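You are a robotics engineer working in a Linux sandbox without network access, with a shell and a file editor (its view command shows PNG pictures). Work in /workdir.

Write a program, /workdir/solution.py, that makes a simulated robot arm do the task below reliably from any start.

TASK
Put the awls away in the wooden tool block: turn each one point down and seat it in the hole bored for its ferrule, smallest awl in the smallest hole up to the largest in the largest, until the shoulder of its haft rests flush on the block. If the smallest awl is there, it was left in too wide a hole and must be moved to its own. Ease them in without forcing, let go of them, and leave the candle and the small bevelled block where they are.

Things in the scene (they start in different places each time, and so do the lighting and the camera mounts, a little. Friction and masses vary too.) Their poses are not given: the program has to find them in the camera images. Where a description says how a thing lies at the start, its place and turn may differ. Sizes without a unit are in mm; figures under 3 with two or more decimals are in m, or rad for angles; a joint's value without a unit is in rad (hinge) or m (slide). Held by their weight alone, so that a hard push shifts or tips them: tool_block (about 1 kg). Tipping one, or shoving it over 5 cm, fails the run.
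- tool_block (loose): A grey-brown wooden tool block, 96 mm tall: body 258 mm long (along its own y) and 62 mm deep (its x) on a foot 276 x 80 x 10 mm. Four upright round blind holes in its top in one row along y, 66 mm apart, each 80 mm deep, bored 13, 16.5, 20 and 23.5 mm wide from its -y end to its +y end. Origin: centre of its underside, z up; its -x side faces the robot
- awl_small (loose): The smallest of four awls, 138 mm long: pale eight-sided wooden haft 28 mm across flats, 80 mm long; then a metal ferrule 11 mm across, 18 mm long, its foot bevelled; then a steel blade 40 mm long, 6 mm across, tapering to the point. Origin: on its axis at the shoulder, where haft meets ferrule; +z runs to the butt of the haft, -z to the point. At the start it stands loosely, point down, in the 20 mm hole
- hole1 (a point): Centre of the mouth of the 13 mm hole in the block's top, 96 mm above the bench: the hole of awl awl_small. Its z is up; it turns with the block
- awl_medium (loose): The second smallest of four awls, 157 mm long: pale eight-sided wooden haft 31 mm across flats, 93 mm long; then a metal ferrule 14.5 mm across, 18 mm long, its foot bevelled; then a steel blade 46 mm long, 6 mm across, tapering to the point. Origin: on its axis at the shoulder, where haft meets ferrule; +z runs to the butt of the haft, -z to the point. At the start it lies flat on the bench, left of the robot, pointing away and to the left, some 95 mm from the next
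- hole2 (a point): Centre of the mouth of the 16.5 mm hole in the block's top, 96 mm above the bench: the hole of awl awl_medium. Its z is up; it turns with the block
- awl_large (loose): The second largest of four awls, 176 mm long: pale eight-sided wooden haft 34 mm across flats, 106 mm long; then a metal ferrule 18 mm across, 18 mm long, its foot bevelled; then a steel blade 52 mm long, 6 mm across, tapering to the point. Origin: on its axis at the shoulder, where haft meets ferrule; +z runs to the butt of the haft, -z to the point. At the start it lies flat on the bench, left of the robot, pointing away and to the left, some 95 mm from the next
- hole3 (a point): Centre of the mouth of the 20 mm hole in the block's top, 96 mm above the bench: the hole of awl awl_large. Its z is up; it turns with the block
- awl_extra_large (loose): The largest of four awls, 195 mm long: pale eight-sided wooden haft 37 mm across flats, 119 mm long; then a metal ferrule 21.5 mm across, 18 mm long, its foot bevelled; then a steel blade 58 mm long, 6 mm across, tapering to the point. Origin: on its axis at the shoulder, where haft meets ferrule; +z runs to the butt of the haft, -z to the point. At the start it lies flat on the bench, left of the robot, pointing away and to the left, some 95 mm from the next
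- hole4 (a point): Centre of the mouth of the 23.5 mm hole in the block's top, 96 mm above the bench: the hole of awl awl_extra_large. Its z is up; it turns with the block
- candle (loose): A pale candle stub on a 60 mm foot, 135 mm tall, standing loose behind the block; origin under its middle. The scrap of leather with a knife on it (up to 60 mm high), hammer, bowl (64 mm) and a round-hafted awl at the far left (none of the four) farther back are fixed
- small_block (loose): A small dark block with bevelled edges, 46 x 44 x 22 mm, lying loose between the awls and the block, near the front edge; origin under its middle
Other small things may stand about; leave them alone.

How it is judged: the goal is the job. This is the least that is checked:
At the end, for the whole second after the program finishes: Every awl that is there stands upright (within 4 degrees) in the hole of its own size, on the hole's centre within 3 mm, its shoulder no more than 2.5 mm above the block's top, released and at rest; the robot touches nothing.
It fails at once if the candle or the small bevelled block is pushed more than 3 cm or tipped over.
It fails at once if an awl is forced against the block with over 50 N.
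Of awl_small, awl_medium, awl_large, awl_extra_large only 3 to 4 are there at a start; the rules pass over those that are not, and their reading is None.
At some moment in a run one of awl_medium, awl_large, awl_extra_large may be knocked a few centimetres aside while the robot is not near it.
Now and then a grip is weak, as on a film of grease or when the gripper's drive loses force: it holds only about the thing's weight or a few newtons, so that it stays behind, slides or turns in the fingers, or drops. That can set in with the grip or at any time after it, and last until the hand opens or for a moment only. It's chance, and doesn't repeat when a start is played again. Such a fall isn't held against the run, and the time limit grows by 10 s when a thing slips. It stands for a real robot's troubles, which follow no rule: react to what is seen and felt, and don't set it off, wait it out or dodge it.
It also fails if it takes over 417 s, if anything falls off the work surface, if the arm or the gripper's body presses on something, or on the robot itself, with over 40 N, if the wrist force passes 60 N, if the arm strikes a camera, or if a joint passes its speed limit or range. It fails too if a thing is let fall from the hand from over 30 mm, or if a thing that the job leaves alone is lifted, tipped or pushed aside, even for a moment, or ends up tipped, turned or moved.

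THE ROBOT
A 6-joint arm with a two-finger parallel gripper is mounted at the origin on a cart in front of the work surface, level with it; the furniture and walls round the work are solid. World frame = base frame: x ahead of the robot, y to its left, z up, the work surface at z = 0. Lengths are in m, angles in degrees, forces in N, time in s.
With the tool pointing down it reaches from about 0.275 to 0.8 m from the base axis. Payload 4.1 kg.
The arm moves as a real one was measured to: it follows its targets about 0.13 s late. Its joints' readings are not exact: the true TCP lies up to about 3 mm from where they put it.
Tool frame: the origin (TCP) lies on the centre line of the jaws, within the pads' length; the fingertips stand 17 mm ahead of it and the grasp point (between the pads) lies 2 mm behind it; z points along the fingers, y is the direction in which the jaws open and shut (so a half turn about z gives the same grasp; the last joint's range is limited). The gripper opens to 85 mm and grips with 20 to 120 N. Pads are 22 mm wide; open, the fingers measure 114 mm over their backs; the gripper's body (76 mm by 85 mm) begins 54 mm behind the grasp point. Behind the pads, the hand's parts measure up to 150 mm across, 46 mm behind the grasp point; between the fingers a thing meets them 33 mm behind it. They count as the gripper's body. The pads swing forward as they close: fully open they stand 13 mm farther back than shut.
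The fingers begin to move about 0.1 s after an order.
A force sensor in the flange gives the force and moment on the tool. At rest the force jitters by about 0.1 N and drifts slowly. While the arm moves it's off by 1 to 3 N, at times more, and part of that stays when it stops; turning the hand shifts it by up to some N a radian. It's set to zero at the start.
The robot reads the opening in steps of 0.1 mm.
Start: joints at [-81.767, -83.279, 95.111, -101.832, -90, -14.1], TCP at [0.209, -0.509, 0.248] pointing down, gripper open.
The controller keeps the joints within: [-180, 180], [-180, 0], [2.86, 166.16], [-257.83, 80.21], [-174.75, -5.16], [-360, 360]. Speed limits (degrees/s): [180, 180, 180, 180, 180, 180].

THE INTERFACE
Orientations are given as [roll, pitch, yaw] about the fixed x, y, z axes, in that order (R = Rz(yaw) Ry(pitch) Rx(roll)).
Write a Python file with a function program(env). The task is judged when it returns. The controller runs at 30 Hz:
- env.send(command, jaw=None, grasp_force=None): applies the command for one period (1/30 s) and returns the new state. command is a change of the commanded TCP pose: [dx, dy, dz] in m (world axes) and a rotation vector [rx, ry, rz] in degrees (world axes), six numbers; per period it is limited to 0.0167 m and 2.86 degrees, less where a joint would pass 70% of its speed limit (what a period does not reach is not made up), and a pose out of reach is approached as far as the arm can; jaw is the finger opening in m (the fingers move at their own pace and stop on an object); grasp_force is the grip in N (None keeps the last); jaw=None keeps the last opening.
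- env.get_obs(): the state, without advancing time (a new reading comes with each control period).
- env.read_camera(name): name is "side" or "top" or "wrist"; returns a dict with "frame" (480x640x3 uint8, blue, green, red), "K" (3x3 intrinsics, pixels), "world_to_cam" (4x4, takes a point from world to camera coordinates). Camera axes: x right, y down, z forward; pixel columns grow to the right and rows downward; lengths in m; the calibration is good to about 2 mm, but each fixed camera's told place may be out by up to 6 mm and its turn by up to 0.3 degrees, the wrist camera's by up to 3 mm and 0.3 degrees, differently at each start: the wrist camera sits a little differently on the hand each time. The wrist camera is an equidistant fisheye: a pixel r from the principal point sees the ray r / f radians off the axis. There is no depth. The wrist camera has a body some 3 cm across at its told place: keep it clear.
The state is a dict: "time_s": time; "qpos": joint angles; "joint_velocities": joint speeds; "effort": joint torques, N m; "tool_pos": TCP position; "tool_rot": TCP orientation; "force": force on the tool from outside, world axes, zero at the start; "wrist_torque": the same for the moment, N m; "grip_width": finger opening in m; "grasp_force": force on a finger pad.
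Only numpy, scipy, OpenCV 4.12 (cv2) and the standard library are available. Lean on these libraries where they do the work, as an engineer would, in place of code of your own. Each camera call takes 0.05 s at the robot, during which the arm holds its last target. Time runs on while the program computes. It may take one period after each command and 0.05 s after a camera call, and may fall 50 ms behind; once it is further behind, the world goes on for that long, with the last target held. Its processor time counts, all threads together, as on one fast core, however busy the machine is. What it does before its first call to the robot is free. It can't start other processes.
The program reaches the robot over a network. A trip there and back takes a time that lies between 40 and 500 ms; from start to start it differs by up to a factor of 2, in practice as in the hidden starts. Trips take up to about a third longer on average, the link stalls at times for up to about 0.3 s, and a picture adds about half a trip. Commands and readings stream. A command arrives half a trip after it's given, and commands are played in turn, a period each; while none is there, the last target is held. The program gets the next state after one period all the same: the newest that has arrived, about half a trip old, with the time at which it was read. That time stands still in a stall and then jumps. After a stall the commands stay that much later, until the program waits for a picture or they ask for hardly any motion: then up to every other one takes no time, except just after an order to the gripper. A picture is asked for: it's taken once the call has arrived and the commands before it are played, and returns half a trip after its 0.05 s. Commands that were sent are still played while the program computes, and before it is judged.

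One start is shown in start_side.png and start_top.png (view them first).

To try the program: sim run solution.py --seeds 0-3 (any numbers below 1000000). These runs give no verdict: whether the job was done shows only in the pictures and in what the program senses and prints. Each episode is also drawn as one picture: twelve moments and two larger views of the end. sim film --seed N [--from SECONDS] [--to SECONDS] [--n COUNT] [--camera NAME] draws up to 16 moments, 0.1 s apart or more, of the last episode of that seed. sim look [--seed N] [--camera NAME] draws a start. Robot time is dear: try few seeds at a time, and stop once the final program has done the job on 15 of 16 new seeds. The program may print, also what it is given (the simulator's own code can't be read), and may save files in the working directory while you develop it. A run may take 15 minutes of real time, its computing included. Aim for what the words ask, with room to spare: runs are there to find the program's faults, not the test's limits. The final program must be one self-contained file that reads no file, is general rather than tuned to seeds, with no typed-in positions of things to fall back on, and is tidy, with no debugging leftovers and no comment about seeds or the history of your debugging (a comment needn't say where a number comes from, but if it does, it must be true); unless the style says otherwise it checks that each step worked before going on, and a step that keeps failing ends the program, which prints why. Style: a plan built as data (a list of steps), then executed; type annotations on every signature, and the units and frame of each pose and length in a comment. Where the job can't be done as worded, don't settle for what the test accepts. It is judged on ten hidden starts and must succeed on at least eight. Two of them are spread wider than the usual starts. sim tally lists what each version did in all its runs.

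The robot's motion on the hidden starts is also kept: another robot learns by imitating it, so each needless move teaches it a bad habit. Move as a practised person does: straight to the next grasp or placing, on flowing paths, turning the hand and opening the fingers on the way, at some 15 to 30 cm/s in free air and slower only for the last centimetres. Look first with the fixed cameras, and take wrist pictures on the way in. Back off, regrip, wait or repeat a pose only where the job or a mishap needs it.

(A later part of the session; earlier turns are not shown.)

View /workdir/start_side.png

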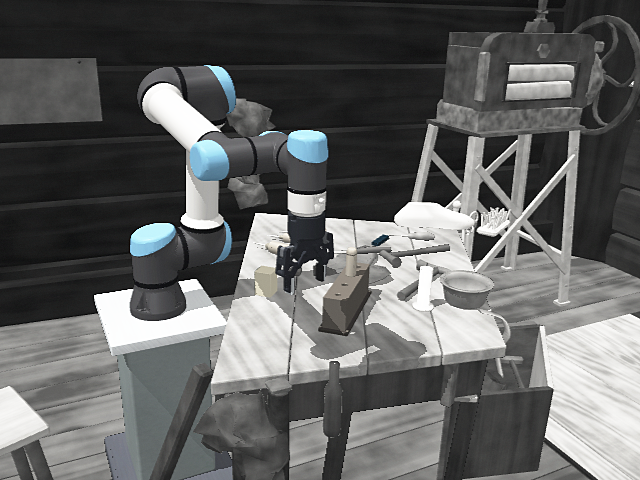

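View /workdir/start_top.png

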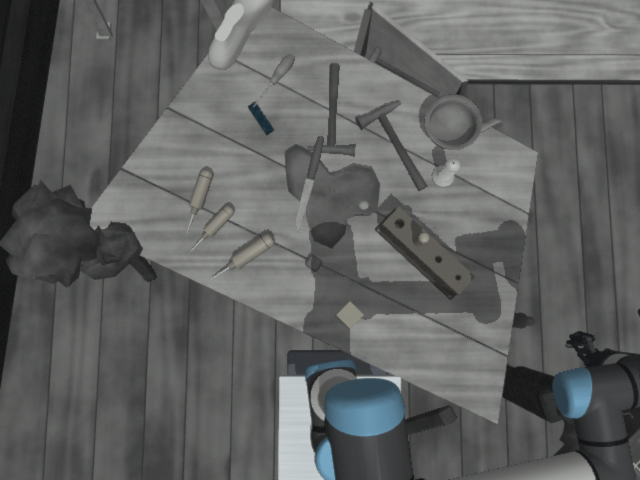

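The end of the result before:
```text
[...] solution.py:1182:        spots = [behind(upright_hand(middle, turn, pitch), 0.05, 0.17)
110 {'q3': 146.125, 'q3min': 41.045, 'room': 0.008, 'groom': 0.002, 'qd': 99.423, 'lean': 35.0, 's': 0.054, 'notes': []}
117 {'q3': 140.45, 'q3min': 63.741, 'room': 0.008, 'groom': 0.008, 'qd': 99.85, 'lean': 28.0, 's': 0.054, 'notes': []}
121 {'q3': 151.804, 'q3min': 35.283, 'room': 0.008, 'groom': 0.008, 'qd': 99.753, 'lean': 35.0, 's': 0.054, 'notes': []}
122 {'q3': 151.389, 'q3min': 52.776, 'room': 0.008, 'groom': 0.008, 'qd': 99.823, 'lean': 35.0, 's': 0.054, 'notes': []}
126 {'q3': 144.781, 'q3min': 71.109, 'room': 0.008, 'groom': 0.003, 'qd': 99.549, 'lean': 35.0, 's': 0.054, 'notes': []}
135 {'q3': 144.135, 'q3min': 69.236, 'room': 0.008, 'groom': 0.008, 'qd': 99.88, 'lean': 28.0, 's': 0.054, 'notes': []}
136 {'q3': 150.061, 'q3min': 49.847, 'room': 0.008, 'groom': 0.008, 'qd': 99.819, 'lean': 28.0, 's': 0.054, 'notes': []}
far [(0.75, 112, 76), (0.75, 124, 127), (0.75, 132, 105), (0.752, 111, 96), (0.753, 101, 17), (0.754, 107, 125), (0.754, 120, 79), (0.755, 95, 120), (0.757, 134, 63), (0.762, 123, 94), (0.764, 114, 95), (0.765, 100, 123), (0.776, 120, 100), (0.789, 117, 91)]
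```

```bash
cd /workdir && md5sum solution.py && sim run solution.py --seeds 1000-1003
```

```text
1fb364ab110265141b38778238436c71  solution.py
seed 1000: ran (39.77 s, 0.87 s of it while the program computed)
  peaks (forces smoothed over 0.04 s; joint_speed as a share of its limit): {'wrist_N': 16.62, 'joint_speed': 0.68}
  printed:
    Seated: small awl, medium awl, extra large awl
seed 1001: ran (46.62 s, 0.83 s of it while the program computed)
  peaks (forces smoothed over 0.04 s; joint_speed as a share of its limit): {'wrist_N': 15.78, 'joint_speed': 0.61}
  printed:
    Seated: small awl, medium awl, large awl
seed 1002: ran (36.59 s, 0.95 s of it while the program computed)
  peaks (forces smoothed over 0.04 s; joint_speed as a share of its limit): {'wrist_N': 16.02, 'joint_speed': 0.64}
  printed:
    Seated: small awl, large awl, extra large awl
seed 1003: ran (60.75 s, 1.28 s of it while the program computed)
  peaks (forces smoothed over 0.04 s; joint_speed as a share of its limit): {'wrist_N': 16.61, 'joint_speed': 0.64}
  printed:
    Seated: small awl, medium awl, large awl, extra large awl
seed 1000 drawn, picture: /workdir/pics/film_46_1000.png
seed 1001 drawn, picture: /workdir/pics/film_46_1001.png
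seed 1002 drawn, picture: /workdir/pics/film_46_1002.png
seed 1003 drawn, picture: /workdir/pics/film_46_1003.png
4 run
```

View /workdir/pics/film_46_1000.png

View /workdir/pics/film_46_1001.png

View /workdir/pics/film_46_1002.png

View /workdir/pics/film_46_1003.png

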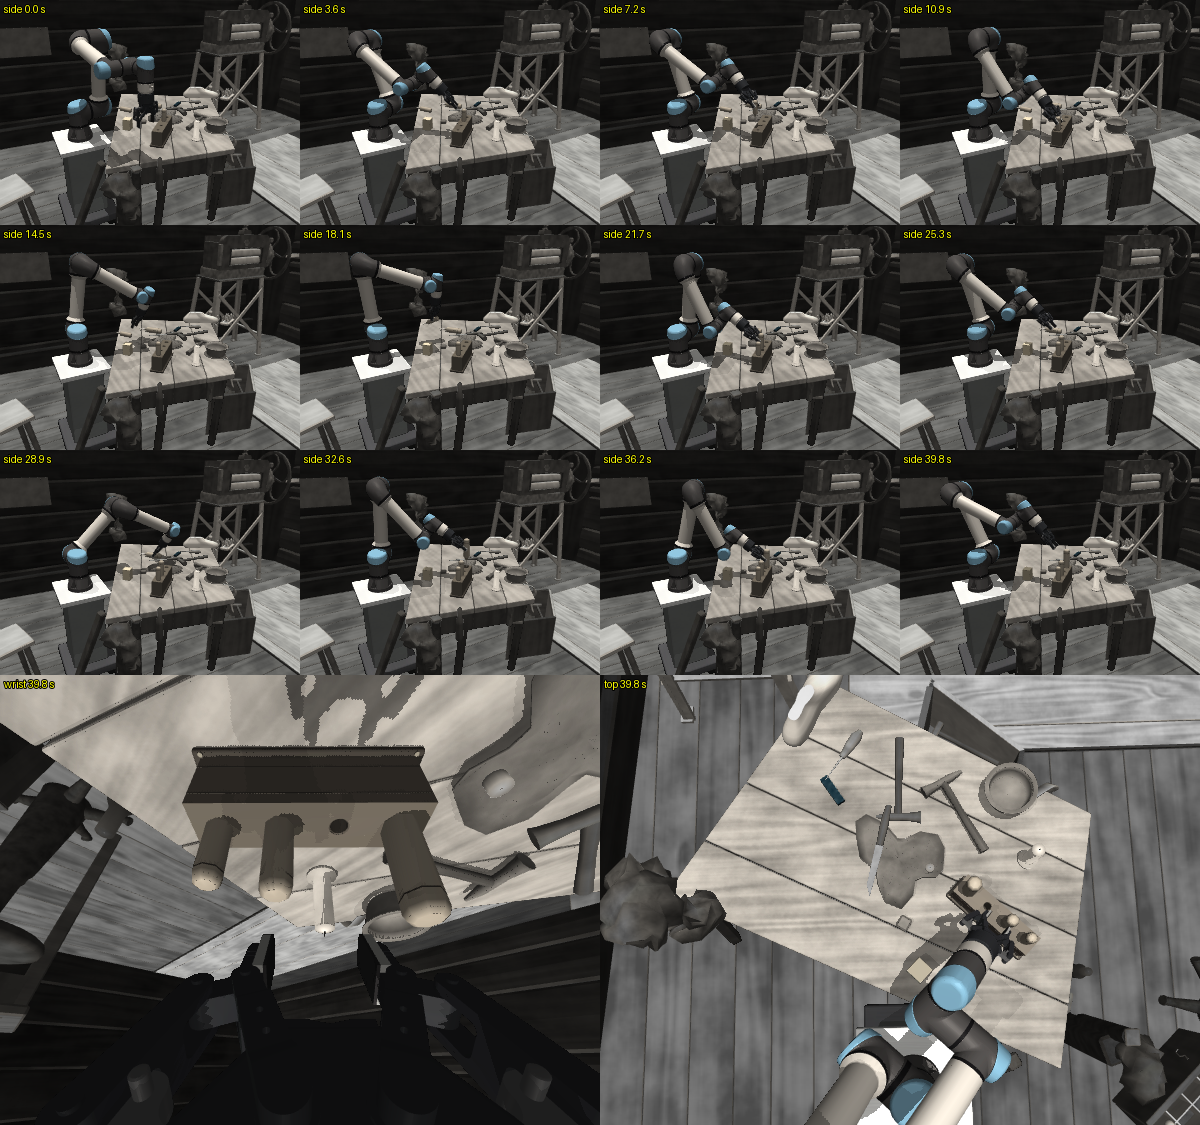

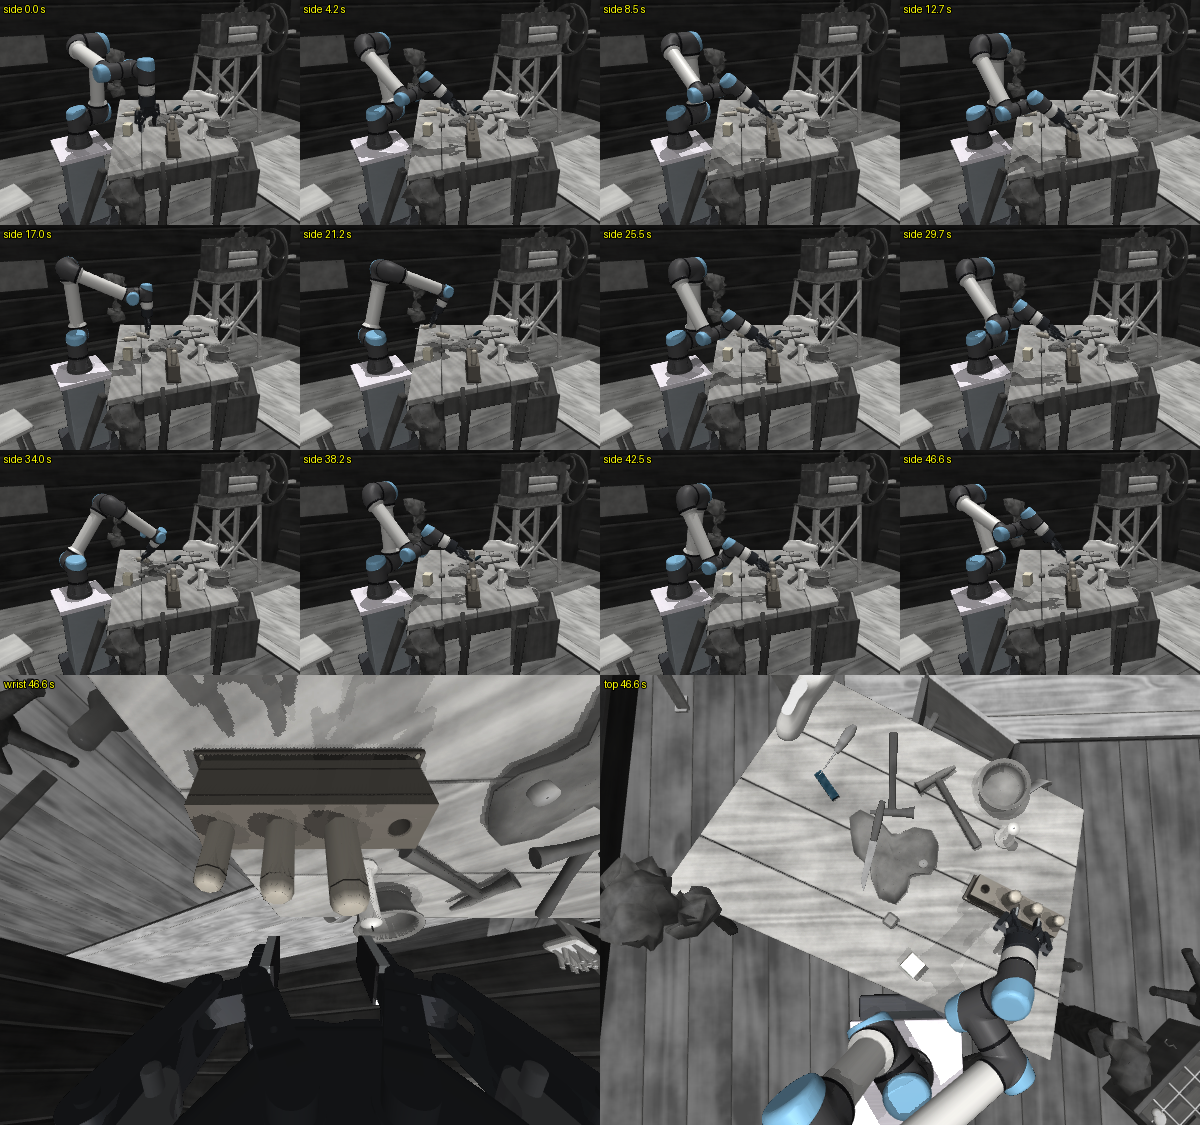

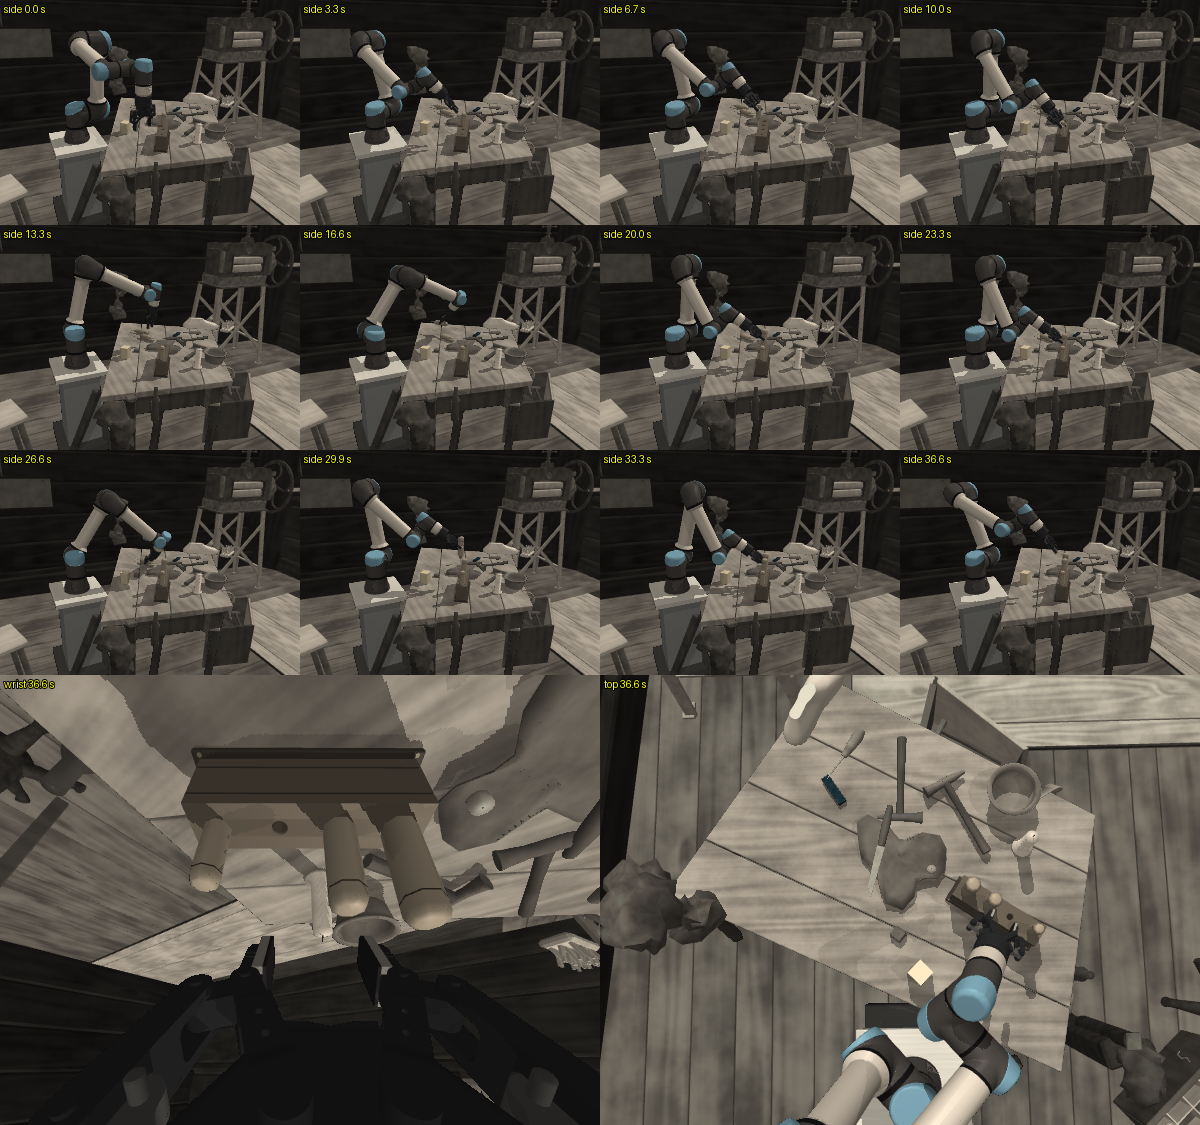

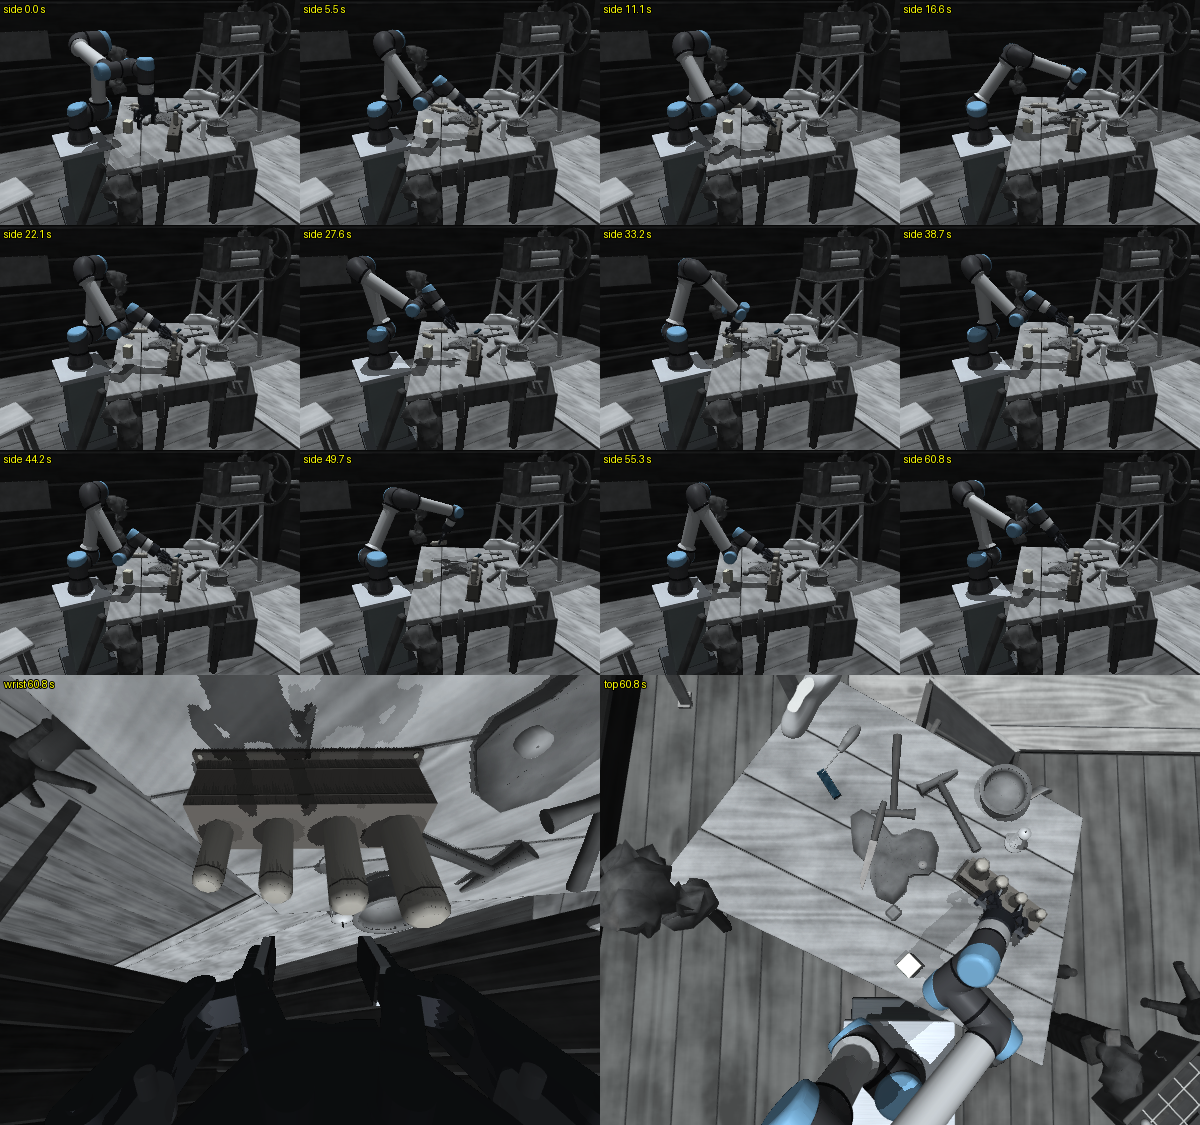

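```bash
cd /workdir && sim run solution.py --seeds 1004-1007
```

```text
seed 1004: ran (40.84 s, 0.8 s of it while the program computed)
  peaks (forces smoothed over 0.04 s; joint_speed as a share of its limit): {'wrist_N': 14.69, 'joint_speed': 0.65}
  printed:
    Seated: small awl, large awl, extra large awl
seed 1005: ran (53.48 s, 1.16 s of it while the program computed)
  peaks (forces smoothed over 0.04 s; joint_speed as a share of its limit): {'wrist_N': 15.82, 'joint_speed': 0.65}
  printed:
    Seated: small awl, medium awl, large awl, extra large awl
seed 1006: ran (58.53 s, 1.32 s of it while the program computed)
  peaks (forces smoothed over 0.04 s; joint_speed as a share of its limit): {'wrist_N': 17.2, 'joint_speed': 0.47}
  printed:
    Seated: small awl, medium awl, large awl, extra large awl
seed 1007: ran (57.43 s, 1.07 s of it while the program computed)
  peaks (forces smoothed over 0.04 s; joint_speed as a share of its limit): {'wrist_N': 14.82, 'joint_speed': 0.65}
  printed:
    Seated: small awl, medium awl, large awl, extra large awl
seed 1004 drawn, picture: /workdir/pics/film_50_1004.png
seed 1005 drawn, picture: /workdir/pics/film_50_1005.png
seed 1006 drawn, picture: /workdir/pics/film_50_1006.png
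seed 1007 drawn, picture: /workdir/pics/film_50_1007.png
4 run
```

View /workdir/pics/film_50_1004.png

View /workdir/pics/film_50_1005.png

View /workdir/pics/film_50_1006.png

View /workdir/pics/film_50_1007.png

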